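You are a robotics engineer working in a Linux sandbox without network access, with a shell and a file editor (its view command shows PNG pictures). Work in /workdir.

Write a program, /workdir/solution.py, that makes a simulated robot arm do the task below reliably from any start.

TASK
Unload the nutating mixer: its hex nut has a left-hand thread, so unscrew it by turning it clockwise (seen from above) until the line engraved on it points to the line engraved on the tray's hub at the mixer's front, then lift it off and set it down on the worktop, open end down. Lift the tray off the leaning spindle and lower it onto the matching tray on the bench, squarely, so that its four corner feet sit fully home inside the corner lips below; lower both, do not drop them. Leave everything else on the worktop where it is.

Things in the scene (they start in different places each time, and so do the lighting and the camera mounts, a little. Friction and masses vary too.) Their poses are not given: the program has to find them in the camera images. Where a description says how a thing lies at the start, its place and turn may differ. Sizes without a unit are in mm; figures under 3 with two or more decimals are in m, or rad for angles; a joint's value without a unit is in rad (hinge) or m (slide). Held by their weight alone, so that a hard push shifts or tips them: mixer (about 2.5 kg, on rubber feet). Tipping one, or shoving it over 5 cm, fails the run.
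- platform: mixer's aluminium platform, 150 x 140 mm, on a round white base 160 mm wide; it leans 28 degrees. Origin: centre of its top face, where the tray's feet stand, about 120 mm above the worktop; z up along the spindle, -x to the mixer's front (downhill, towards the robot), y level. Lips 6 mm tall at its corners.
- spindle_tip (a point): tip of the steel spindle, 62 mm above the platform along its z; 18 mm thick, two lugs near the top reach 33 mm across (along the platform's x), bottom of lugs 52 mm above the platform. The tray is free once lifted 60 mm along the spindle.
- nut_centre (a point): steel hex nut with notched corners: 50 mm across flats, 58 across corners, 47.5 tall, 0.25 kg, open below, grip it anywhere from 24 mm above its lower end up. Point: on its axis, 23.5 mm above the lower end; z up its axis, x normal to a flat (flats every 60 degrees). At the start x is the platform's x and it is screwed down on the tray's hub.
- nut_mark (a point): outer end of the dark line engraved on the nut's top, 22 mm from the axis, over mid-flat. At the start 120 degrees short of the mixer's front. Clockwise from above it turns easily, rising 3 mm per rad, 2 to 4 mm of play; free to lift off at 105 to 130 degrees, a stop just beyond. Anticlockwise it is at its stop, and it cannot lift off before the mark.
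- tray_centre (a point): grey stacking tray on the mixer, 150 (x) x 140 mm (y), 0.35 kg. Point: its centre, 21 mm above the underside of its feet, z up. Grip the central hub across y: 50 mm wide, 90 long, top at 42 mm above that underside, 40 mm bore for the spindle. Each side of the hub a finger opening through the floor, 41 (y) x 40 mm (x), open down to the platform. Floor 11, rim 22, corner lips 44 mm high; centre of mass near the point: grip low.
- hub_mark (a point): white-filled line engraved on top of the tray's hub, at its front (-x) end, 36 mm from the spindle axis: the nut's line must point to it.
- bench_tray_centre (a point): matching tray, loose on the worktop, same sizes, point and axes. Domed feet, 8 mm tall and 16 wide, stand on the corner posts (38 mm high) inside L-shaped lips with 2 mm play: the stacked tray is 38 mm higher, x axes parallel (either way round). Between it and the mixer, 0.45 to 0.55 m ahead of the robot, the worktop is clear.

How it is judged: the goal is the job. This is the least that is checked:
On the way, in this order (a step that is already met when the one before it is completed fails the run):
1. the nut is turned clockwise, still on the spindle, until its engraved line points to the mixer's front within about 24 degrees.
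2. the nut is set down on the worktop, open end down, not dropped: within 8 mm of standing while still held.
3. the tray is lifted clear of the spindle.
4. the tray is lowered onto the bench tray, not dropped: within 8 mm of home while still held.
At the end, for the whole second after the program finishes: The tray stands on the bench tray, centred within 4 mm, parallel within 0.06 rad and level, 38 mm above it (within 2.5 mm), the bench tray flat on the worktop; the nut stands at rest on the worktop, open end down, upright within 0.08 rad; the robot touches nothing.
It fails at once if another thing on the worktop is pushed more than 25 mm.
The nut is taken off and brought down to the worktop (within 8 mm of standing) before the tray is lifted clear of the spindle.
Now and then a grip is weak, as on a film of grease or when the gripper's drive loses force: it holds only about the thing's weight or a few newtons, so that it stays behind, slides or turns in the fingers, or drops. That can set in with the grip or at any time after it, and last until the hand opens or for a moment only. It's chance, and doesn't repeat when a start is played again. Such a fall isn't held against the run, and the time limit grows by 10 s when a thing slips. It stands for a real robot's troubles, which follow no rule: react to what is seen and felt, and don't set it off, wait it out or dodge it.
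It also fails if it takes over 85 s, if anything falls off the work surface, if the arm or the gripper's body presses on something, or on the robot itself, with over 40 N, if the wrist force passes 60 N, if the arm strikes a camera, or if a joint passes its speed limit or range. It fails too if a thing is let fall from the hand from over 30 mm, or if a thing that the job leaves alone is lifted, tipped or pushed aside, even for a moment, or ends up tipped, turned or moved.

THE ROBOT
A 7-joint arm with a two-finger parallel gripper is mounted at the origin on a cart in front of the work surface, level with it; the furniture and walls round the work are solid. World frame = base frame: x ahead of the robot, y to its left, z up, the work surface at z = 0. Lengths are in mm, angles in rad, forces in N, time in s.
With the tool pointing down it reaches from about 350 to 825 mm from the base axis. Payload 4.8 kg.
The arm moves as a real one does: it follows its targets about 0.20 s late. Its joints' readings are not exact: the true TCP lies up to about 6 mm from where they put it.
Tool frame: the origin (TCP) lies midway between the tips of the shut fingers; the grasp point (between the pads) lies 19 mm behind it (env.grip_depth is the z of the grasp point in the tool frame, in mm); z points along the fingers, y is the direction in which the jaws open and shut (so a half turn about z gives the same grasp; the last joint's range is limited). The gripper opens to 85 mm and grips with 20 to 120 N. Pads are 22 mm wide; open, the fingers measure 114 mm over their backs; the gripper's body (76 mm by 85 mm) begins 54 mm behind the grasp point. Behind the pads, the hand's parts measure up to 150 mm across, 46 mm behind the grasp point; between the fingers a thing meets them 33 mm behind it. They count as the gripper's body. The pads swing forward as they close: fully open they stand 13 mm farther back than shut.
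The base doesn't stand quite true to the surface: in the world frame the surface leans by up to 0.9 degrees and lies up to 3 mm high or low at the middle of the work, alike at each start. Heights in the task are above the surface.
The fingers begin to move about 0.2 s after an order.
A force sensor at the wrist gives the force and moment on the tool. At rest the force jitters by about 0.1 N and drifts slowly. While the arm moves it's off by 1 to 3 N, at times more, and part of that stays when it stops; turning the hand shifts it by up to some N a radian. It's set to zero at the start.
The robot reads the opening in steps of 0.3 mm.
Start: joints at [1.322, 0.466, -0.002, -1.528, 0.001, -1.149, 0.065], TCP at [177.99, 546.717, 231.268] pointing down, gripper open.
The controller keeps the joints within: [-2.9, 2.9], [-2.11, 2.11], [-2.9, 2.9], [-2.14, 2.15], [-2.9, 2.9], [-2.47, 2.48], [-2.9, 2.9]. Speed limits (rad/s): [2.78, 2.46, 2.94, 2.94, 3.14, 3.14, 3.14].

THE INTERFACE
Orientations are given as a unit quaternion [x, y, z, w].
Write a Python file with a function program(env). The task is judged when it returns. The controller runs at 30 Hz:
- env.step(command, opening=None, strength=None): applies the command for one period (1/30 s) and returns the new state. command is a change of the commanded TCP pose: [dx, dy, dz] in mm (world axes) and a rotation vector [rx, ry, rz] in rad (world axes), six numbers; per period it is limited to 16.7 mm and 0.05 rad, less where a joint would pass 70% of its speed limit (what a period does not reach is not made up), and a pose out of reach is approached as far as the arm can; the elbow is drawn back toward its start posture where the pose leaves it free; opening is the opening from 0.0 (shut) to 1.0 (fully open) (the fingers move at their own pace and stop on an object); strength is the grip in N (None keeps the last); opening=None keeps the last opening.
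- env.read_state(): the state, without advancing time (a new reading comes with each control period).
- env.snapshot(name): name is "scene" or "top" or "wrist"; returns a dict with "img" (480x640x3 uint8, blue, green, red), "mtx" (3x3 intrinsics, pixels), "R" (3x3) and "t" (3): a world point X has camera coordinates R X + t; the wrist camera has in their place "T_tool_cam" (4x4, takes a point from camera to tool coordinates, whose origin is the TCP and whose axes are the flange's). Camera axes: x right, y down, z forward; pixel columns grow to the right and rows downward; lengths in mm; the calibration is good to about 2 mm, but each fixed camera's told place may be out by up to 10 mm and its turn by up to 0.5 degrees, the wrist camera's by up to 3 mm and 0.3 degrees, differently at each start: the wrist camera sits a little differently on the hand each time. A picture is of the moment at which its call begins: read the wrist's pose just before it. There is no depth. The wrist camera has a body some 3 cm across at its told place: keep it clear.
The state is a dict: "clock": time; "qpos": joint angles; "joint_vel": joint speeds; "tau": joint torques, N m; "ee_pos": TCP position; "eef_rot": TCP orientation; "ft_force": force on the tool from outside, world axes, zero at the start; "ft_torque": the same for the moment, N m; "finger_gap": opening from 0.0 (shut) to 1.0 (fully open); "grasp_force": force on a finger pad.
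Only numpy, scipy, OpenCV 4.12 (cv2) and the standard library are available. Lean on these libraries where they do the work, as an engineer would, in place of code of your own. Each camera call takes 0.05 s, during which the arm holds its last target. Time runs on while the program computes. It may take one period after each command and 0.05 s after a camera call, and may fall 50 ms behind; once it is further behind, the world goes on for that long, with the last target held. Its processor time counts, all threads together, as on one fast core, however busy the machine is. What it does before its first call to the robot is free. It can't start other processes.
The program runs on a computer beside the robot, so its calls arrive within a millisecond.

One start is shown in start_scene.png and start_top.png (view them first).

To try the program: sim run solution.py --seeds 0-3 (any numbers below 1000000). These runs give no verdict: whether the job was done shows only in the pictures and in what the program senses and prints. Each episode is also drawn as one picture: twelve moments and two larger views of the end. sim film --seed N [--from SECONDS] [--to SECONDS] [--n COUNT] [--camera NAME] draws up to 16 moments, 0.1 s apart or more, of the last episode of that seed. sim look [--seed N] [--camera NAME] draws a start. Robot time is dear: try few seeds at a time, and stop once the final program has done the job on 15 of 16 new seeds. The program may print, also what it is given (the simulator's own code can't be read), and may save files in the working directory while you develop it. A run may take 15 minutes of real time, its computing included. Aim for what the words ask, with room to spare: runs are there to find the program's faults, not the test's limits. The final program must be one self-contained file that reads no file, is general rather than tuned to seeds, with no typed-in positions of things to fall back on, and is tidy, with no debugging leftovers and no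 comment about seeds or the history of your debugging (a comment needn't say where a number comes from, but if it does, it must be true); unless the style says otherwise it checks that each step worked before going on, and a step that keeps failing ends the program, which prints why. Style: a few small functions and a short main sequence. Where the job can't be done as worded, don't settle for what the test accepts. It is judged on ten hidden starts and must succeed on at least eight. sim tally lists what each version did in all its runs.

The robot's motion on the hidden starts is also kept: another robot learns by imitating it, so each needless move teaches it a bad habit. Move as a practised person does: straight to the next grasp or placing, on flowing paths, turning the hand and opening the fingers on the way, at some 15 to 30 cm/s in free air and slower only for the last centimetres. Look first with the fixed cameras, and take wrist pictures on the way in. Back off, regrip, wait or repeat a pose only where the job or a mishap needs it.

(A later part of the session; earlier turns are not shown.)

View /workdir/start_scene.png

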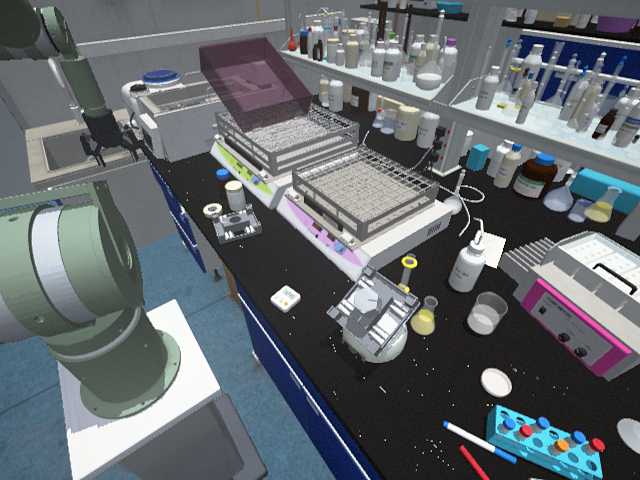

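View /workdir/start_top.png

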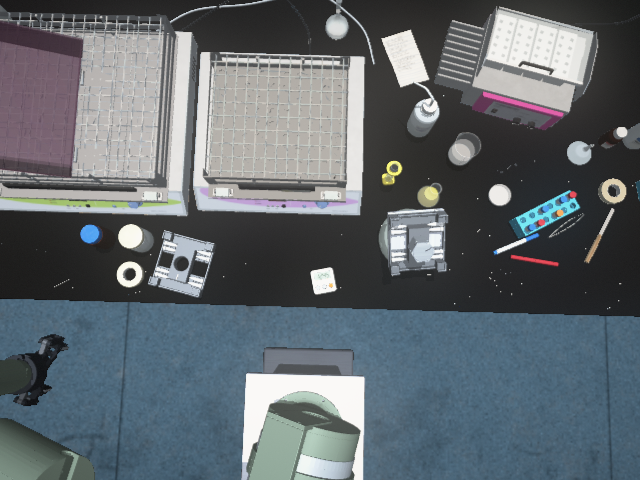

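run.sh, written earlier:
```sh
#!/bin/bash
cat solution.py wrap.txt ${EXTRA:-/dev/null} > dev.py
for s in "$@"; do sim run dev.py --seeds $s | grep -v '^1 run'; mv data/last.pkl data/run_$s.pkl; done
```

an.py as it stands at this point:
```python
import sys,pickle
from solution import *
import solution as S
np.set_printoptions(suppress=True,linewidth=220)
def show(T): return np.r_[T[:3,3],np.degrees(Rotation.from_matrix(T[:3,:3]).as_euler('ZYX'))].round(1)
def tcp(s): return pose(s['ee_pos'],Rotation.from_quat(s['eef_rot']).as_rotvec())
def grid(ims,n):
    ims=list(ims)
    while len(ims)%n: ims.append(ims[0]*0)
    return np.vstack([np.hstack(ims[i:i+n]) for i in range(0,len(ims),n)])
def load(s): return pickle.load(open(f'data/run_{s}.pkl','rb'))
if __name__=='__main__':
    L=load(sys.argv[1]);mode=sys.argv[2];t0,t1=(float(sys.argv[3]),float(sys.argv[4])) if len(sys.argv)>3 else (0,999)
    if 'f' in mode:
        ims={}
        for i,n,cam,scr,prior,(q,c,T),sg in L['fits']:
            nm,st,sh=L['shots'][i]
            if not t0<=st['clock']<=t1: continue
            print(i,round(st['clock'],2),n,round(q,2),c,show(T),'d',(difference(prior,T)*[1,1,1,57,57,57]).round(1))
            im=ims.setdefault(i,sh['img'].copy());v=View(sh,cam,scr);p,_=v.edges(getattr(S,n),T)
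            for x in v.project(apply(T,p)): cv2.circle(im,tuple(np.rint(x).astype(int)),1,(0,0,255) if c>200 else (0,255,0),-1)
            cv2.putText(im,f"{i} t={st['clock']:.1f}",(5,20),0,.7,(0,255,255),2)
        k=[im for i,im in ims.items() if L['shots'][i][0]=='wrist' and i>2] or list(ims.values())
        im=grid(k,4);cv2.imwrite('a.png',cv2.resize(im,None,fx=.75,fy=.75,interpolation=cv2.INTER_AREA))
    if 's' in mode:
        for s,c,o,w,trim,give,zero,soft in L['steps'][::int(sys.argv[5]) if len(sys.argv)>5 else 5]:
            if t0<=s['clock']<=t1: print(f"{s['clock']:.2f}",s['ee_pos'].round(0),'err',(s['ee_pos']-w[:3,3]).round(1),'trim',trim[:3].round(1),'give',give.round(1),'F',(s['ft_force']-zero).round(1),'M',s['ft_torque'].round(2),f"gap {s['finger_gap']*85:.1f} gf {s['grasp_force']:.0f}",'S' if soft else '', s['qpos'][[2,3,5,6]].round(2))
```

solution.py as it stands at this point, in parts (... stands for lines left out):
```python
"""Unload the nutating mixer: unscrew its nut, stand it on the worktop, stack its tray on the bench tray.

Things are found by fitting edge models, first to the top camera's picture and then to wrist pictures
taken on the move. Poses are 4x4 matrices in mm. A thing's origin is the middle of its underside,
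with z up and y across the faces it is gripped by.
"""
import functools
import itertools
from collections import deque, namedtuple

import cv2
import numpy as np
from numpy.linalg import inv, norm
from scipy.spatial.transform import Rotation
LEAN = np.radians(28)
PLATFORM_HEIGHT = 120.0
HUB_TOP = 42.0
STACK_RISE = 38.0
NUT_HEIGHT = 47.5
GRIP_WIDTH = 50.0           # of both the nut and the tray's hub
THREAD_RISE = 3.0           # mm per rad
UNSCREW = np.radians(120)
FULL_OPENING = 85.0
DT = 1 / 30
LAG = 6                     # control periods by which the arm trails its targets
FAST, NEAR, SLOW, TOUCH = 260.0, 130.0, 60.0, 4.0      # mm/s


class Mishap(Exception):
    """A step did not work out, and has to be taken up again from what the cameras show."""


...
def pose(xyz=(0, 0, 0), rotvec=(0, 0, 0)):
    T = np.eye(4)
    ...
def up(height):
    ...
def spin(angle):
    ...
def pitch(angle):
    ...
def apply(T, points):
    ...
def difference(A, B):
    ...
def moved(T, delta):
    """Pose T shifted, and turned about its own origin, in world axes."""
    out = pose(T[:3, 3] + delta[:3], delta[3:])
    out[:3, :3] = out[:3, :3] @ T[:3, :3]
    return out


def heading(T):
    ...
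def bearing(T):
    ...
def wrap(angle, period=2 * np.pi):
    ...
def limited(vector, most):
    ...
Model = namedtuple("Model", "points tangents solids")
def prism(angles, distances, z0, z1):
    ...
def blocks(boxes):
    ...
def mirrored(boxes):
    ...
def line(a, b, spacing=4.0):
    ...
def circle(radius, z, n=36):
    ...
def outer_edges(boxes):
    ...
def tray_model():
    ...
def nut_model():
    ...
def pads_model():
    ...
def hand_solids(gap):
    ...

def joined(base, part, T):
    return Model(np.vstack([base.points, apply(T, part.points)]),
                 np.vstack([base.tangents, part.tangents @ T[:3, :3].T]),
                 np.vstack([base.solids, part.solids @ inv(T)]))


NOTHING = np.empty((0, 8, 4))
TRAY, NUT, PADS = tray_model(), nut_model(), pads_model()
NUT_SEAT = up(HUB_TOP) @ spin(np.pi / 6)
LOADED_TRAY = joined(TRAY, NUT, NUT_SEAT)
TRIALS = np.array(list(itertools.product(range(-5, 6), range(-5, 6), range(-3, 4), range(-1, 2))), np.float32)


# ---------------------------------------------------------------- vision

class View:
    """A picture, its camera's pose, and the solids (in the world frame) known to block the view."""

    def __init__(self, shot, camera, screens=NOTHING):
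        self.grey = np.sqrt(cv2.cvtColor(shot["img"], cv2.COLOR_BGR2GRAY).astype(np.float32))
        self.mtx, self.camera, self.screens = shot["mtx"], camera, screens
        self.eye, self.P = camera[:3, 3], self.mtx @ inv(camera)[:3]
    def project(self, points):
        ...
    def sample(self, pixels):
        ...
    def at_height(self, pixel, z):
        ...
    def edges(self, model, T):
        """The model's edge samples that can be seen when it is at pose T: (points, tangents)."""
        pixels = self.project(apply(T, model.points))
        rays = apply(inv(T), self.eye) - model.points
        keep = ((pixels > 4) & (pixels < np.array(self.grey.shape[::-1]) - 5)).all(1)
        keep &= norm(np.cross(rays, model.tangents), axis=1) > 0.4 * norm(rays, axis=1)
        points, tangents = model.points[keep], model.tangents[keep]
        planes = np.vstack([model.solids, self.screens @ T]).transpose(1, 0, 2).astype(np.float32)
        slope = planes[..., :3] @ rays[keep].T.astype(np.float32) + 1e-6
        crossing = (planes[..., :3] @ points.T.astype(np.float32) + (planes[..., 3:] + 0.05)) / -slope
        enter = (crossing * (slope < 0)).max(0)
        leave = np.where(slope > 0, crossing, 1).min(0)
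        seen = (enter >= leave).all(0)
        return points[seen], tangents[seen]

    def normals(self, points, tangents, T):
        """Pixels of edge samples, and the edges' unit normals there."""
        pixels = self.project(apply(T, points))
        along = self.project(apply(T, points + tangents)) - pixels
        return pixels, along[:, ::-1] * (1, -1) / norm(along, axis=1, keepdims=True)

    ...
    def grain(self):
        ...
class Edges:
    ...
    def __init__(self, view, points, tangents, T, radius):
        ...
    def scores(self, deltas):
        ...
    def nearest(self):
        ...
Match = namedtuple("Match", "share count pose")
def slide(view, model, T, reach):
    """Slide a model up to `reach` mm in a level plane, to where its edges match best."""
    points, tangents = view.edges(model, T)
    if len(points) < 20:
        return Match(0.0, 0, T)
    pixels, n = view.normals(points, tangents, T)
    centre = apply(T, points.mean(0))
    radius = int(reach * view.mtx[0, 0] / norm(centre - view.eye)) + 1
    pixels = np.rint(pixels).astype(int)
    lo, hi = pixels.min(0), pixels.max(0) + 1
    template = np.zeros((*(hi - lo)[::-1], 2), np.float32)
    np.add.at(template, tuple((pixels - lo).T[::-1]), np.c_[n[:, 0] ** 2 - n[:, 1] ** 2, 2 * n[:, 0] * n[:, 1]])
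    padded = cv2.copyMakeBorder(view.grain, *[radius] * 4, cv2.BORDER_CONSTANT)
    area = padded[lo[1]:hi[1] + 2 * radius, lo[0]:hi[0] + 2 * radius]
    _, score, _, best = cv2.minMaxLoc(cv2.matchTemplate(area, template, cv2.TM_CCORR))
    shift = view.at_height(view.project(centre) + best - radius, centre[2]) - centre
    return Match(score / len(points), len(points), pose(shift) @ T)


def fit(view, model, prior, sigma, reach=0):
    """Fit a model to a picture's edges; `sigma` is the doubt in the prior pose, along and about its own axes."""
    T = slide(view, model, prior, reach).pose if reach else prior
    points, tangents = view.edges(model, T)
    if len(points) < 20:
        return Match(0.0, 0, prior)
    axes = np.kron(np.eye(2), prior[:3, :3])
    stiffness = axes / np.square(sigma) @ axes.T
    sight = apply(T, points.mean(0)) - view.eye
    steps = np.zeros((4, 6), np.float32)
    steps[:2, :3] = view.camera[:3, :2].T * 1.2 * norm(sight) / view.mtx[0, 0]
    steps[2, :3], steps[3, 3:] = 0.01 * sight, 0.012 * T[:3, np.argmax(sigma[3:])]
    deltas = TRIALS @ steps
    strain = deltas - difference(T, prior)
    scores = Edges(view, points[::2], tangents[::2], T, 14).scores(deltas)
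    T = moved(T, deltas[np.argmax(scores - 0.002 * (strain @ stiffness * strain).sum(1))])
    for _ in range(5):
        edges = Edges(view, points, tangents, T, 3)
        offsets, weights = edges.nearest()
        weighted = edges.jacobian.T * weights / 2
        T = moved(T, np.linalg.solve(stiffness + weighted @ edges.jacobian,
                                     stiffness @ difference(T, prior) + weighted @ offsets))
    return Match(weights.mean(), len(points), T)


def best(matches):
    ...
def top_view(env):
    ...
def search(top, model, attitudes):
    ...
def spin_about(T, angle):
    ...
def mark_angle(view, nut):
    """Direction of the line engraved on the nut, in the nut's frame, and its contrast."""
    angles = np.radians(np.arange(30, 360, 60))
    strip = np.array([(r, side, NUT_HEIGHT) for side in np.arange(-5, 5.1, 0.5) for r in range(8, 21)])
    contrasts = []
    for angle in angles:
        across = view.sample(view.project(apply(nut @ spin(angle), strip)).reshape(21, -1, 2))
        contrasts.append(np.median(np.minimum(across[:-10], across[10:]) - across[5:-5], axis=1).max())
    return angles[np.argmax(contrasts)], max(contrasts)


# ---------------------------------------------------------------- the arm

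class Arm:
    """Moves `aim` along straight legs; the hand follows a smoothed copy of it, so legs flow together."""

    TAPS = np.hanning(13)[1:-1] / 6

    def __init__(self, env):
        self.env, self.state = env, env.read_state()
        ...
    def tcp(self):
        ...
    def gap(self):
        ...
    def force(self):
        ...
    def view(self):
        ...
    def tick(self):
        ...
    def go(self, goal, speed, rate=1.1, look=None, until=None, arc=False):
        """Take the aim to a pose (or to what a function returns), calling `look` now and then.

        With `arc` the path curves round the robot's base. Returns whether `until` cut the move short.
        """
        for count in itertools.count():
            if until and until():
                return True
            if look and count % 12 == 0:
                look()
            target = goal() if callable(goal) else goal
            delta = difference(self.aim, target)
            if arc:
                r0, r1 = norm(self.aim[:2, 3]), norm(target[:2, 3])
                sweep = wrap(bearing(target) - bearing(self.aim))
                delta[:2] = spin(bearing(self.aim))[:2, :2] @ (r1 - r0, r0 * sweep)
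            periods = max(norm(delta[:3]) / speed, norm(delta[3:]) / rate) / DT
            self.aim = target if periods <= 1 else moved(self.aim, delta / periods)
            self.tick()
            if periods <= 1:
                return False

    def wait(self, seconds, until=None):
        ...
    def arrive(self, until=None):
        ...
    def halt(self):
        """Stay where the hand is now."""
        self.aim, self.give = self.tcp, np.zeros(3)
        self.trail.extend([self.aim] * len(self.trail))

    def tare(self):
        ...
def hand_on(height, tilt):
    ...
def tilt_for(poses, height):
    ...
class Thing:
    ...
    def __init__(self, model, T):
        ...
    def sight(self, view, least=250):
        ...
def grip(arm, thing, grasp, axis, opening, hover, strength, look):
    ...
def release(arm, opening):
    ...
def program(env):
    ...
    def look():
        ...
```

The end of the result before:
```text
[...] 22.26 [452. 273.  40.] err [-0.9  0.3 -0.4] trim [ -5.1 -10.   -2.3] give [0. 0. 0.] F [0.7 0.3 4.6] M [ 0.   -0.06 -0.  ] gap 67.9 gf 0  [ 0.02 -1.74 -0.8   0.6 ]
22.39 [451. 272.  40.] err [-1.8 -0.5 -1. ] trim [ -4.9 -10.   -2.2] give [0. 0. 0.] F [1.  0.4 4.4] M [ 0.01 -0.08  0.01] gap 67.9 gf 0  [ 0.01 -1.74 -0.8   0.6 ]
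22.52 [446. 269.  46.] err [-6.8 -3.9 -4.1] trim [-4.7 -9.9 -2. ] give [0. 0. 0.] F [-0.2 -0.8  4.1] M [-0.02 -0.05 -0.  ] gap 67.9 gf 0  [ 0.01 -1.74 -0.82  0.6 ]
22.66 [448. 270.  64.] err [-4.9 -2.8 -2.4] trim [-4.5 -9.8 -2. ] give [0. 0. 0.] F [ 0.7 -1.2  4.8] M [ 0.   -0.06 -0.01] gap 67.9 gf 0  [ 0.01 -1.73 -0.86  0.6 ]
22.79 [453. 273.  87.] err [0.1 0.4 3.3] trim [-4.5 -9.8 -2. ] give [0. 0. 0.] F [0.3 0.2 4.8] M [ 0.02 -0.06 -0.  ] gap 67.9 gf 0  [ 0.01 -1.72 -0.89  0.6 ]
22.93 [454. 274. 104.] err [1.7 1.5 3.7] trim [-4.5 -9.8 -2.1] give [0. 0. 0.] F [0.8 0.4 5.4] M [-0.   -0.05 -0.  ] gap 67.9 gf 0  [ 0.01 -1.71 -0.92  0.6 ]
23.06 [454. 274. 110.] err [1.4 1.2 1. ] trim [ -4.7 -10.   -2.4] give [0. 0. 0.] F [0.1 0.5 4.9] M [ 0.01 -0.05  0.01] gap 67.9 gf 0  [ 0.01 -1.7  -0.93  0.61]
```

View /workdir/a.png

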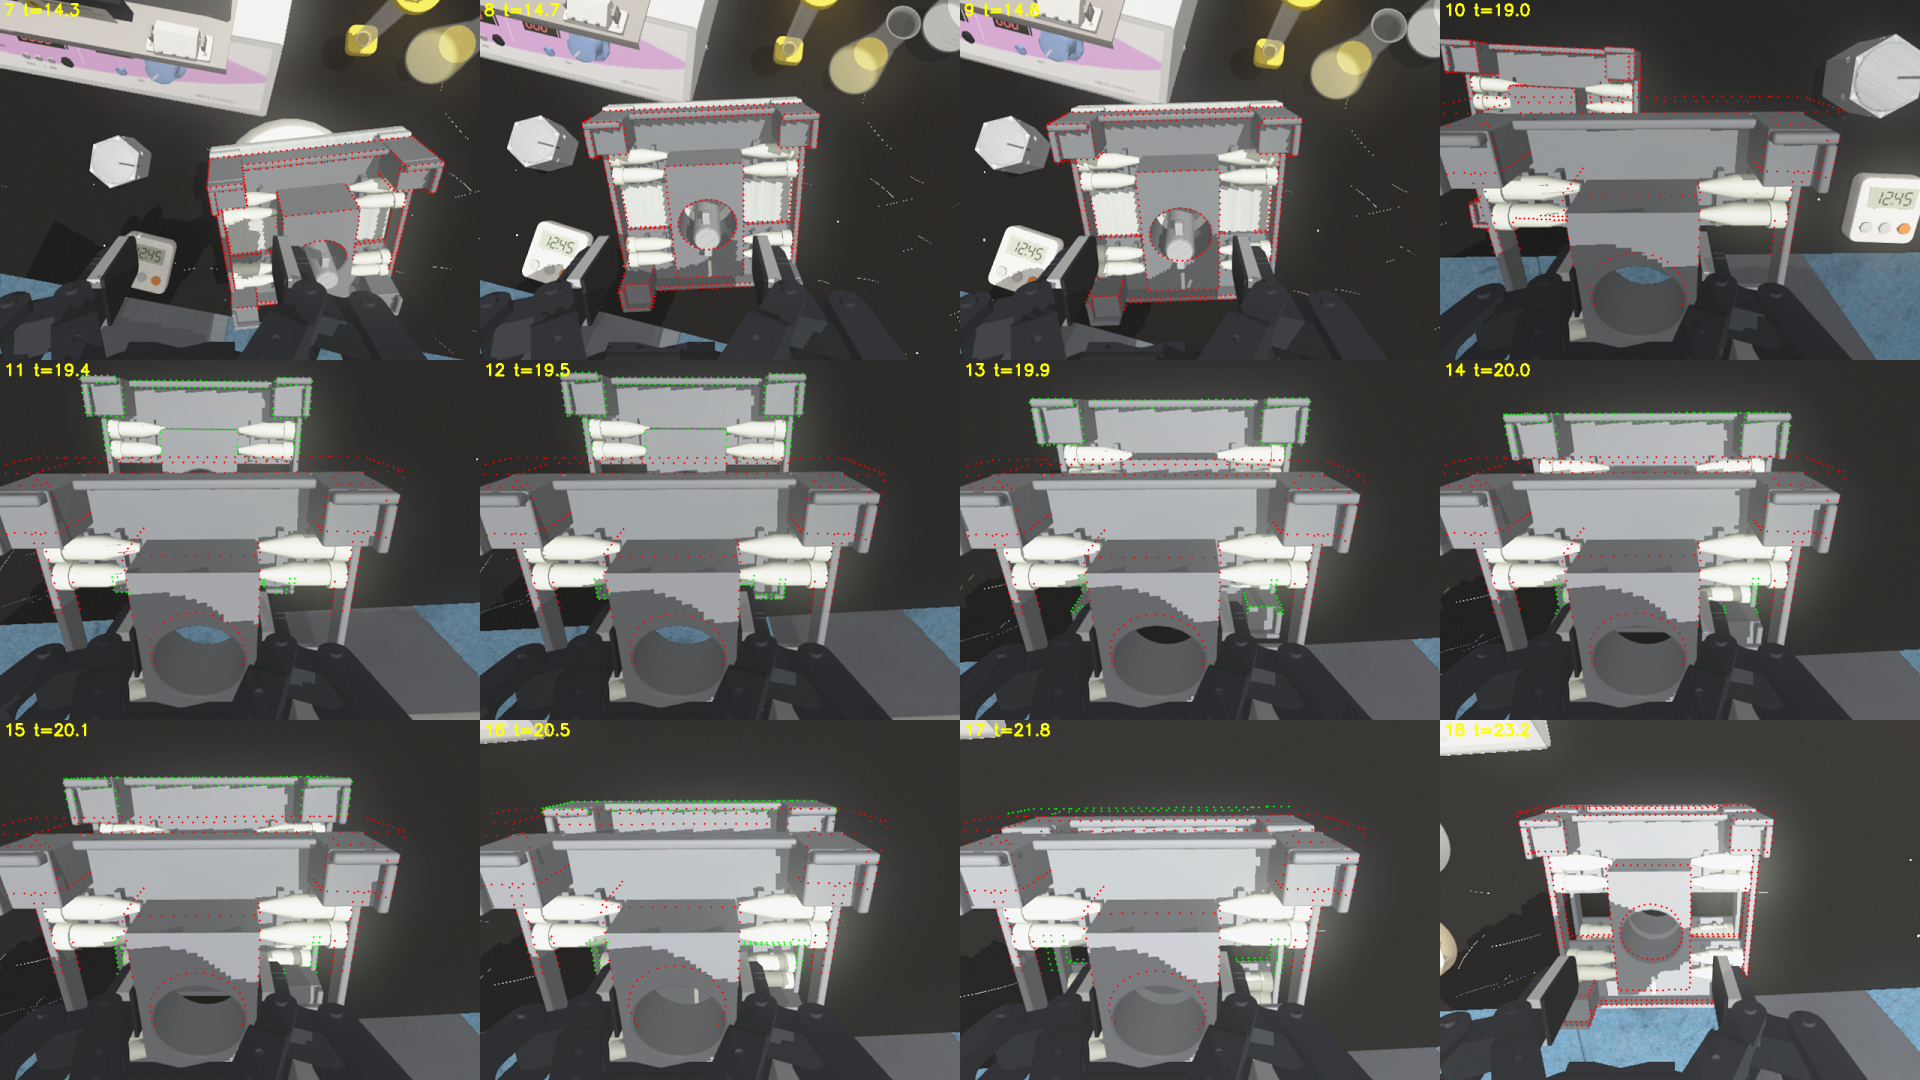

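```bash
cd /workdir; python3 - <<'E'
s=open('solution.py').read()
head=s[:s.index('NOTHING = np.empty')]
head=head.replace("import functools\n","").replace("FAST, NEAR, SLOW, TOUCH = 260.0, 130.0, 60.0, 4.0      # mm/s","FAST, NEAR, SLOW, CREEP = 260.0, 130.0, 50.0, 4.0       # mm/s\nATTEMPTS = 4")
open('head.py','w').write(head)
E
cat > tail.py <<'E'
NOTHING = np.empty((0, 8, 4))
TRAY, NUT, PADS = tray_model(), nut_model(), pads_model()
NUT_SEAT = up(HUB_TOP) @ spin(np.pi / 6)        # the screwed-down nut in the tray's frame
NUT_MARK = -np.pi / 2                           # direction of the engraved line in the nut's frame
LOADED_TRAY = joined(TRAY, NUT, NUT_SEAT)
NUDGES = np.array(list(itertools.product(range(-5, 6), range(-5, 6), range(-3, 4), range(-1, 2))))
SLIPS = np.array([pose((x, 0, 28 - z), (0, angle, 0)) @ up(-28)      # ways to slide and swing between the pads
                  for x in range(-10, 11, 2) for z in range(-4, 31, 2) for angle in np.arange(-0.6, 0.61, 0.04)])


# ---------------------------------------------------------------- vision

class View:
    """A picture, its camera's pose, and the solids (in the world frame) known to block the view."""

    def __init__(self, shot, camera, screens=NOTHING):
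        self.grey = np.sqrt(cv2.cvtColor(shot["img"], cv2.COLOR_BGR2GRAY).astype(np.float32))
        self.mtx, self.camera, self.screens = shot["mtx"], camera, screens
        self.eye, self.P = camera[:3, 3], self.mtx @ inv(camera)[:3]
        gx, gy = (cv2.Sobel(self.grey, cv2.CV_32F, dx, 1 - dx, scale=1 / 8) for dx in (1, 0))
        energy = gx * gx + gy * gy + 0.1
        # Edge direction as a doubled-angle vector, nearly 1 long on clear edges.
        self.grain = cv2.GaussianBlur(cv2.merge([(gx * gx - gy * gy) / energy, 2 * gx * gy / energy]), None, 0.7)

    def project(self, points):
        h = points @ self.P[:, :3].T + self.P[:, 3]
        return h[..., :2] / np.maximum(h[..., 2:], 1)

    def sample(self, pixels):
        return cv2.remap(self.grey, pixels.astype(np.float32), None, cv2.INTER_LINEAR,
                         borderMode=cv2.BORDER_REPLICATE)

    def at_height(self, pixel, z):
        ray = self.camera[:3, :3] @ inv(self.mtx) @ np.r_[pixel, 1]
        return self.eye + ray * (z - self.eye[2]) / ray[2]

    def edges(self, model, T):
        """The model's edge samples that can be seen when it is at pose T: (points, tangents)."""
        pixels = self.project(apply(T, model.points))
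        rays = apply(inv(T), self.eye) - model.points
        keep = ((pixels > 4) & (pixels < np.array(self.grey.shape[::-1]) - 5)).all(1)
        keep &= norm(np.cross(rays, model.tangents), axis=1) > 0.4 * norm(rays, axis=1)
        points, tangents = model.points[keep], model.tangents[keep]
        planes = np.vstack([model.solids, self.screens @ T]).transpose(1, 0, 2).astype(np.float32)
        slope = planes[..., :3] @ rays[keep].T.astype(np.float32) + 1e-6
        crossing = (planes[..., :3] @ points.T.astype(np.float32) + (planes[..., 3:] + 0.05)) / -slope
        enter = (crossing * (slope < 0)).max(0)
        leave = np.where(slope > 0, crossing, 1).min(0)
        seen = (enter >= leave).all(0)
        return points[seen], tangents[seen]

    def normals(self, points, tangents, T):
        """Pixels of edge samples, and the edges' unit normals there."""
        pixels = self.project(apply(T, points))
        along = self.project(apply(T, points + tangents)) - pixels
        return pixels, along[:, ::-1] * (1, -1) / norm(along, axis=1, keepdims=True)


Match = namedtuple("Match", "share pose")       # how much of the model's visible edges was found, and where
FEWEST_SAMPLES = 25


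def best(matches):
    return max(matches, key=lambda match: match.share)


def doubled(normals):
    return np.c_[normals[:, 0] ** 2 - normals[:, 1] ** 2, 2 * normals[:, 0] * normals[:, 1]].astype(np.float32)


def slide(view, model, T, reach):
    """Slide a model up to `reach` mm in a level plane, to where its edges match best."""
    points, tangents = view.edges(model, T)
    if len(points) < FEWEST_SAMPLES:
        return Match(0.0, T)
    pixels, normals = view.normals(points, tangents, T)
    centre = apply(T, points.mean(0))
    radius = int(reach * view.mtx[0, 0] / norm(centre - view.eye)) + 1
    pixels = np.rint(pixels).astype(int)
    lo, hi = pixels.min(0), pixels.max(0) + 1
    template = np.zeros((*(hi - lo)[::-1], 2), np.float32)
    np.add.at(template, tuple((pixels - lo).T[::-1]), doubled(normals))
    padded = cv2.copyMakeBorder(view.grain, *[radius] * 4, cv2.BORDER_CONSTANT)
    area = padded[lo[1]:hi[1] + 2 * radius, lo[0]:hi[0] + 2 * radius]
    _, score, _, peak = cv2.minMaxLoc(cv2.matchTemplate(area, template, cv2.TM_CCORR))
    shift = view.at_height(view.project(centre) + peak - radius, centre[2]) - centre
    return Match(score / len(points), pose(shift) @ T)


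def score_poses(view, grain, points, tangents, T, poses):
    """How well the edges seen at pose T would lie on the picture's edges at each of many poses near it."""
    step = 1 + len(points) // 250
    points, tangents = points[::step], tangents[::step]
    h = (view.P @ poses).astype(np.float32).transpose(1, 0, 2) @ np.c_[points, np.ones(len(points))].T.astype(np.float32)
    found = cv2.remap(grain, h[0] / h[2], h[1] / h[2], cv2.INTER_NEAREST)
    return found.reshape(len(poses), -1) @ doubled(view.normals(points, tangents, T)[1]).ravel() / len(points)


def edge_offsets(view, pixels, normals):
    """Distance along each normal to the likeliest brightness step nearby, and a weight for it."""
    steps = np.arange(-4, 4.1, 0.5)
    profile = view.sample(pixels[:, None] + steps[:, None] * normals[:, None])
    slope = np.abs(profile[:, 4:] - profile[:, :-4])
    left, mid, right, steps = slope[:, :-2], slope[:, 1:-1], slope[:, 2:], steps[3:-3]
    merit = ((mid >= left) & (mid > right)) * mid / (mid + 1) * np.exp(-(steps / 3) ** 2)
    pick = np.arange(len(mid)), merit.argmax(1)
    left, mid, right = left[pick], mid[pick], right[pick]
    offsets = steps[pick[1]] + 0.25 * (right - left) / np.maximum(2 * mid - left - right, 1e-3)
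    return offsets, (merit[pick] > 0) * mid ** 2 / (mid ** 2 + 0.5) / (1 + offsets ** 2)


def fit(view, model, prior, sigma, reach=0):
    """Fit a model to a picture's edges; `sigma` is the doubt in the prior pose, along and about its own axes."""
    T = slide(view, model, prior, reach).pose if reach else prior
    points, tangents = view.edges(model, T)
    if len(points) < FEWEST_SAMPLES:
        return Match(0.0, prior)
    axes = np.kron(np.eye(2), prior[:3, :3])
    stiffness = axes / np.square(sigma) @ axes.T

    # A small grid search first, so that the two sides of a thin wall are not mistaken for each other.
    sight, steps = apply(T, points.mean(0)) - view.eye, np.zeros((4, 6))
    steps[:2, :3] = view.camera[:3, :2].T * 1.2 * norm(sight) / view.mtx[0, 0]
    steps[2, :3], steps[3, 3:] = 0.01 * sight, 0.012 * T[:3, np.argmax(sigma[3:])]
    deltas = NUDGES @ steps
    poses, strain = moved(T, deltas), deltas - difference(T, prior)
    scores = score_poses(view, view.grain, points, tangents, T, poses)
    T = poses[np.argmax(scores - 0.002 * (strain @ stiffness * strain).sum(1))]

    for _ in range(5):
        pixels, normals = view.normals(points, tangents, T)
        offsets, weights = edge_offsets(view, pixels, normals)
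        world = apply(T, points)
        J = normals @ view.P[:2, :3] - np.outer((normals * pixels).sum(1), view.P[2, :3])
        J = np.c_[J, np.cross(world - T[:3, 3], J)] / (world @ view.P[2, :3] + view.P[2, 3])[:, None]
        weighted = J.T * weights / 2
        T = moved(T, np.linalg.solve(stiffness + weighted @ J, stiffness @ difference(T, prior) + weighted @ offsets))
    return Match(weights.mean(), T)


def search(view, model, guesses, reach, sigma):
    """Slide a model about from each guess, and fit it at the most promising places."""
    tries = sorted((slide(view, model, T, reach) for T in guesses), key=lambda match: -match.share)
    return best(fit(view, model, best(slide(view, model, match.pose @ spin(turn), 12)
                                      for turn in (-0.06, -0.03, 0, 0.03, 0.06)).pose, sigma) for match in tries[:3])


def line_contrast(view, nut):
    """How dark the engraved line shows, were the nut at this pose give or take 2 mm."""
    strip = np.array([(r, side, NUT_HEIGHT) for side in np.arange(-4.5, 4.6, 0.5) for r in range(7, 21)])
    across = view.sample(view.project(apply(nut @ spin(NUT_MARK), strip)).reshape(19, -1, 2))
    return np.percentile(np.minimum(across[:-10], across[10:]) - across[5:-5], 30, axis=1).max()


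class Thing:
    """A model with the latest estimate of its pose and, while it is gripped, of its pose in the hand."""

    def __init__(self, name, model, T):
        self.name, self.model, self.pose = name, model, T
        self.sighted, self.held = False, None

    def sight(self, view, model=None, least=200):
        """Correct the pose from a wrist picture, if that shows at least so many of its edge samples."""
        model = model or self.model
        if len(view.edges(model, self.pose)[0]) < least:
            return
        match = fit(view, model, self.pose, (4, 4, 4, 0.01, 0.01, 0.02)) if self.sighted else Match(0, None)
        if match.share < 0.55:
            match = best([match, fit(view, model, self.pose, (12, 12, 6, 0.015, 0.015, 0.04), reach=28)])
        if match.share > 0.45:
            self.pose, self.sighted = match.pose, True

    def sight_in_hand(self, view, tcp):
        """Measure how the thing sits between the pads now."""
        sigma, T = (3, 1.5, 3, 0.005, 0.03, 0.01), tcp @ self.held
        match = fit(view, self.model, T, sigma)
        if match.share < 0.55:
            grain, poses = cv2.GaussianBlur(view.grain, None, 2.5), T @ SLIPS
            scores = score_poses(view, grain, *view.edges(self.model, T), T, poses)
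            other = fit(view, self.model, poses[np.argmax(scores)], sigma)
            match = other if other.share > match.share + 0.06 else match
        if match.share > 0.35:
            self.held = inv(tcp) @ match.pose
        self.pose = tcp @ self.held


# ---------------------------------------------------------------- the arm

class Arm:
    """Moves `aim` along straight legs; the hand follows a smoothed copy of it, so legs flow together."""

    TAPS = np.hanning(13)[1:-1] / 6

    def __init__(self, env):
        self.env, self.state = env, env.read_state()
        self.aim = self.sent = self.tcp
        self.trail = deque([self.aim] * len(self.TAPS), len(self.TAPS))
        self.wanted = deque([self.aim] * (LAG + 1), LAG + 1)
        self.trim = np.zeros(6)         # makes up for lasting tracking error
        self.give = np.zeros(3)         # how far the hand has yielded to contact
        self.soft = None                # 1 for each world axis along which it yields
        self.zero = np.zeros(3)
        self.opening, self.load = FULL_OPENING, None
        shot = env.snapshot("wrist")    # the pads show how the camera really sits on the hand
        pads = fit(View(shot, shot["T_tool_cam"]), PADS, np.eye(4), (3, 3, 3, 0.003, 0.003, 0.003), reach=7)
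        self.mount = (inv(pads.pose) if pads.share > 0.6 else np.eye(4)) @ shot["T_tool_cam"]

    @property
    def tcp(self):
        return pose(self.state["ee_pos"], Rotation.from_quat(self.state["eef_rot"]).as_rotvec())

    @property
    def gap(self):
        return self.state["finger_gap"] * FULL_OPENING

    @property
    def force(self):
        return self.state["ft_force"] - self.zero

    def tare(self):
        self.zero = self.state["ft_force"]

    def view(self):
        """Take a wrist picture, and measure in it whatever the hand holds."""
        self.state = self.env.read_state()
        tcp = self.tcp
        view = View(self.env.snapshot("wrist"), tcp @ self.mount, hand_solids(self.gap) @ inv(tcp))
        if self.load:
            self.load.sight_in_hand(view, tcp)
            view.screens = np.vstack([view.screens, self.load.model.solids @ inv(self.load.pose)])
        return view

    def tick(self):
        self.trail.append(self.aim)
        wanted = np.tensordot(self.TAPS, self.trail, 1)
        wanted[:3, :3] = Rotation.from_matrix(wanted[:3, :3]).as_matrix()
        if self.soft is None:
            self.give *= 0.97
        else:
            push = self.force * self.soft
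            self.give += limited(0.5 * (push - limited(push, 2.0)), 6) * DT
        wanted[:3, 3] += self.give
        self.wanted.append(wanted)
        step = difference(self.sent, moved(wanted, self.trim))
        step = np.r_[limited(step[:3], 12), limited(step[3:], 0.042)]
        self.state = self.env.step(step, self.opening / FULL_OPENING, GRIP_FORCE)
        self.sent = moved(self.sent, step)

        # Friction makes moving joints stray for a while, so on the move only large errors are trimmed.
        error = difference(self.tcp, self.wanted[0])
        passing = np.r_[limited(error[:3], 7), limited(error[3:], 0.04)]
        calm = 1 / (1 + (norm(self.state["joint_vel"][:6]) / 0.15) ** 2)
        error -= (1 - calm) * passing
        self.trim += 1.5 * DT * np.r_[limited(error[:3], 10), limited(error[3:], 0.03)]
        if self.load and self.gap < GRIP_WIDTH - 10:
            raise Mishap(f"the {self.load.name} slipped out of the fingers")

    def go(self, goal, speed, rate=1.0, look=None, until=None, arc=False):
        """Take the aim to a pose (or to what a function returns), calling `look` now and then.

        With `arc` the path curves round the robot's base. Returns whether `until` cut the move short.
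        """
        for count in itertools.count():
            if until and until():
                return True
            if look and count % 14 == 0:
                look()
            target = goal() if callable(goal) else goal
            delta = difference(self.aim, target)
            if arc:
                r0, r1 = norm(self.aim[:2, 3]), norm(target[:2, 3])
                sweep = wrap(bearing(target) - bearing(self.aim))
                delta[:2] = spin(bearing(self.aim))[:2, :2] @ (r1 - r0, r0 * sweep)
            periods = max(norm(delta[:3]) / speed, norm(delta[3:]) / rate) / DT
            self.aim = target if periods <= 1 else moved(self.aim, delta / periods)
            self.tick()
            if periods <= 1:
                return False

    def wait(self, seconds, until=lambda: False):
        for _ in range(round(seconds / DT)):
            if until():
                return True
            self.tick()
        return False

    def within(self, distance):
        return norm(self.state["ee_pos"] - self.aim[:3, 3] - self.give) < distance

    def halt(self):
        """Stay where the hand is now."""
        self.aim, self.give = self.wanted[0], np.zeros(3)
        self.trail.extend([self.aim] * len(self.trail))


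# ---------------------------------------------------------------- handling

def hand_on(tilt):
    """The tool's pose on a nut or tray, pads about 30 mm above its underside, leaning towards its +x."""
    return up(28) @ pitch(tilt) @ up(-20) @ pose(rotvec=(np.pi, 0, 0))


def hand_for(poses):
    """The least leaning grasp that keeps the wrist from folding in too near the shoulder at these poses."""
    for tilt in np.radians(np.arange(0, 23, 2)):
        wrists = [apply(T @ hand_on(tilt), np.array((0, 0, -365))) for T in poses]
        if norm(np.subtract(wrists, (0, 0, 347)), axis=1).min() > 420:
            break
    return hand_on(tilt)


def pick(arm, thing, grasp, look, arc=False):
    """Come down on a thing, correcting its pose on the way in, and grip it."""
    arm.opening, thing.sighted = 70, False
    arm.go(thing.pose @ up(85) @ grasp, FAST, arc=arc)
    arm.go(lambda: thing.pose @ up(45) @ grasp, NEAR, look=look)
    look()
    if not thing.sighted:
        arm.wait(0.6)
        look()
    if not thing.sighted:
        raise Mishap(f"the wrist camera does not see the {thing.name}")
    arm.tare()
    for height, speed in ((15, NEAR), (0, SLOW)):
        if arm.go(thing.pose @ up(height) @ grasp, speed, until=lambda: norm(arm.force) > 12):
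            raise Mishap(f"the fingers touched something on their way to the {thing.name}")
    if not arm.wait(2.0, lambda: arm.within(2.5)):
        raise Mishap(f"the arm does not reach the {thing.name}")
    arm.tare()
    arm.opening, arm.soft = 0, np.ones(3)
    arm.wait(0.8, lambda: arm.state["grasp_force"] > 0.5 * GRIP_FORCE and arm.gap < GRIP_WIDTH + 2)
    if abs(arm.gap - GRIP_WIDTH) > 4:
        raise Mishap(f"the fingers closed to {arm.gap:.0f} mm on the {thing.name}")
    arm.load, thing.held = thing, inv(arm.tcp) @ thing.pose
    thing.held[:3, 3] *= (1, 0, 1)


def lift(arm, thing, legs):
    """Lift the gripped thing along its own axis in (height, speed) legs, checking that it comes along."""
    start, hand = thing.pose, arm.aim
    for height, speed in legs:
        goal = pose(start[:3, 2] * height) @ hand
        if arm.go(goal, speed, until=lambda: arm.force @ start[:3, 2] < -16):
            arm.halt()
            arm.go(up(1) @ hand, 15, until=lambda: arm.force @ start[:3, 2] > 3)
            raise Mishap(f"the {thing.name} snagged")
    before = thing.held
    arm.view()
    slipped = norm((thing.held - before)[:3, 3])
    if slipped > 5 and (thing.pose - start)[:3, 3] @ start[:3, 2] < 8:
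        raise Mishap(f"the {thing.name} stayed behind")
    arm.soft = None


def lower(arm, thing, home, doubt):
    """Lower the gripped thing until it touches; returns how far above `home()` that was.

    The arm is stiff and answers late, so it creeps over the last `doubt` mm.
    """
    def above(height):
        return lambda: home() @ up(height) @ inv(thing.held)

    def touched():
        return arm.force[2] > 6

    arm.tare()
    arm.soft = np.array((1, 1, 0))
    legs = ((doubt + 8, 35), (doubt, 12), (-12, CREEP))
    if not any(arm.go(above(height), speed, until=touched) for height, speed in legs):
        raise Mishap(f"the {thing.name} met nothing where it should stand")
    arm.halt()
    return (inv(home()) @ arm.tcp @ thing.held)[2, 3]


def let_go(arm, rise):
    """Open the fingers and draw them back along the thing's axis."""
    axis = arm.load.pose[:3, 2] if arm.load else -arm.aim[:3, 2]
    arm.opening, arm.load, arm.soft = 70, None, None
    arm.wait(0.8, lambda: arm.gap > GRIP_WIDTH + 2)
    arm.go(pose(axis * rise) @ arm.aim, NEAR)


# ---------------------------------------------------------------- the job

class Job:
    def __init__(self, env):
        shot = env.snapshot("top")
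        top = View(shot, inv(np.r_[np.c_[shot["R"], shot["t"]], [(0, 0, 0, 1)]]))
        places = [pose((530, y, 0)) @ spin(yaw) for y in (-230, 230) for yaw in np.radians(np.arange(-36, 37, 6))]
        sigma = (10, 10, 0.1, 0.001, 0.001, 0.1)
        mixer = search(top, LOADED_TRAY, [T @ up(PLATFORM_HEIGHT) @ pitch(-LEAN) for T in places], 210, sigma)
        bench = search(top, TRAY, places, 210, sigma)
        if min(mixer.share, bench.share) < 0.45 or norm((mixer.pose - bench.pose)[:2, 3]) < 250:
            raise Mishap("the top camera does not show both the mixer and the bench tray")
        self.arm = Arm(env)
        self.tray, self.bench = Thing("tray", TRAY, mixer.pose), Thing("bench tray", TRAY, bench.pose)
        self.nut = Thing("nut", NUT, mixer.pose @ NUT_SEAT)
        self.platform = mixer.pose
        self.side = np.sign(bench.pose[1, 3] - mixer.pose[1, 3])
        self.turned = 0.0               # how far the nut is unscrewed; None once it is off the spindle
        self.tray_on_mixer = True

    def seat(self, turned):
        return self.platform @ NUT_SEAT @ up(THREAD_RISE * turned) @ spin(-turned)

    def on_worktop(self, x, y, yaw):
        """A pose on the worktop, whose plane is known from the mixer standing on it."""
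        ground = self.platform @ pitch(LEAN) @ up(-PLATFORM_HEIGHT)
        local = apply(inv(ground), np.array((x, y, ground[2, 3])))
        return ground @ pose((*local[:2], 0)) @ spin(yaw - heading(ground))

    def beside_mixer(self, height):
        """Level with a point above the platform, but clear of its side that faces the bench tray."""
        return self.platform @ pose((10, 155 * self.side, height)) @ pitch(0.7 * LEAN)

    def sight_mixer(self):
        self.tray.sight(self.arm.view(), LOADED_TRAY)
        if not self.bench.sighted:      # the top camera is out by about as much at the bench tray
            self.bench.pose = pose((self.tray.pose - self.platform)[:3, 3]) @ self.bench.pose
        self.platform = self.tray.pose
        self.nut.pose, self.nut.sighted = self.seat(self.turned), self.tray.sighted

    def unscrew(self):
        arm, nut = self.arm, self.nut
        outward = bearing(self.platform) - heading(self.platform)
        flats = spin(np.pi / 3 * round((outward + (UNSCREW + self.turned) / 2 - np.pi / 6) / (np.pi / 3)))
        grasp = flats @ hand_for([self.seat(angle) @ flats for angle in (self.turned, UNSCREW)])
        self.tray.sighted = False
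        pick(arm, nut, grasp, self.sight_mixer, arc=True)
        # Riding a little high in the thread's play keeps the nut from being pressed on the hub.
        for angle in np.linspace(self.turned, UNSCREW - 0.03, 13)[1:]:
            arm.go(self.seat(angle) @ up(1) @ grasp, SLOW, rate=0.85)
        arm.wait(0.25)
        arm.view()
        turned = wrap(heading(inv(self.seat(UNSCREW)) @ nut.pose)) 
        print("turned", np.degrees(turned), arm.gap)
        nut.pose = self.seat(UNSCREW)
        lift(arm, nut, ((18, 40), (42, 100)))
        self.turned = None
        return flats

    def unload_nut(self):
        arm, nut = self.arm, self.nut
        flats = inv(self.unscrew())
        spot = self.on_worktop(CLEAR_STRIP_X, self.platform[1, 3] + 205 * self.side, heading(self.platform)) @ flats
        way = self.beside_mixer(80)
        arm.go(way @ flats @ inv(nut.held), FAST)
        arm.go(spot @ up(45) @ inv(nut.held), FAST)
        arm.go(lambda: spot @ up(20) @ inv(nut.held), 80, look=arm.view)
        arm.view()
        print("nut landed", lower(arm, nut, lambda: spot, 5))
        nut.pose = arm.tcp @ nut.held
        let_go(arm, 55)

    def unload_tray(self):
        arm, tray, bench = self.arm, self.tray, self.bench
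        grasp = hand_for([tray.pose @ up(height) for height in (0, 75)])
        arm.go(self.beside_mixer(85) @ grasp, FAST)
        pick(arm, tray, grasp, lambda: tray.sight(arm.view()))
        lift(arm, tray, ((20, 35), (78, 110)))

        def home():
            return bench.pose @ up(STACK_RISE)

        def look():
            bench.sight(arm.view(), least=60)

        arm.go(self.beside_mixer(75) @ inv(tray.held), FAST)
        # Coming in from the robot's side lets the camera see the bench tray past the one in the hand.
        arm.go(home() @ pose((-40, 0, 60)) @ inv(tray.held), FAST)
        arm.go(lambda: home() @ pose((-18, 0, 28)) @ inv(tray.held), 80, look=look)
        arm.go(lambda: home() @ up(13) @ inv(tray.held), SLOW, look=look)
        look()
        print("tray landed", lower(arm, tray, home, 2), difference(home(), arm.tcp @ tray.held).round(2))
        tray.pose = arm.tcp @ tray.held
        let_go(arm, 70)
        arm.wait(1.0, lambda: arm.within(4))
        tray.sighted = False
        tray.sight(arm.view())
        print("end", tray.sighted, difference(home(), tray.pose).round(3))


def program(env):
    job = Job(env)
    try:
        job.unload_nut()
        job.unload_tray()
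    except Mishap as mishap:
        print(mishap)
        job.arm.halt()
        let_go(job.arm, 100)
        job.arm.wait(0.6)
        job.arm.view()
E
python3 - <<'E'
h=open('/workdir/head.py').read()
h=h.replace('''    """Pose T shifted, and turned about its own origin, in world axes."""
    out = pose(T[:3, 3] + delta[:3], delta[3:])
    out[:3, :3] = out[:3, :3] @ T[:3, :3]
    return out''','''    """Pose T shifted, and turned about its own origin, in world axes; one pose for each row of `delta`."""
    out = np.tile(T, delta.shape[:-1] + (1, 1))
    out[..., :3, 3] += delta[..., :3]
    out[..., :3, :3] = Rotation.from_rotvec(delta[..., 3:]).as_matrix() @ T[:3, :3]
    return out''').replace("FULL_OPENING = 85.0","CLEAR_STRIP_X = 510.0       # the worktop is clear from 450 to 550 mm ahead, between mixer and bench tray\nFULL_OPENING = 85.0\nGRIP_FORCE = 30.0")
open('/workdir/head.py','w').write(h)
s=open('/workdir/an.py').read()
s=s.replace("(q,c,T),sg","(q,T),sg").replace("round(q,2),c,","round(q,2),").replace("if c>200 else","if len(p)>230 else")
open('/workdir/an.py','w').write(s)
E
sed -i 's/^cat solution.py/cat head.py tail.py > solution.py; cat solution.py/' run.sh; ./run.sh 5; python3 an.py 5 fs 0 99 6
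```

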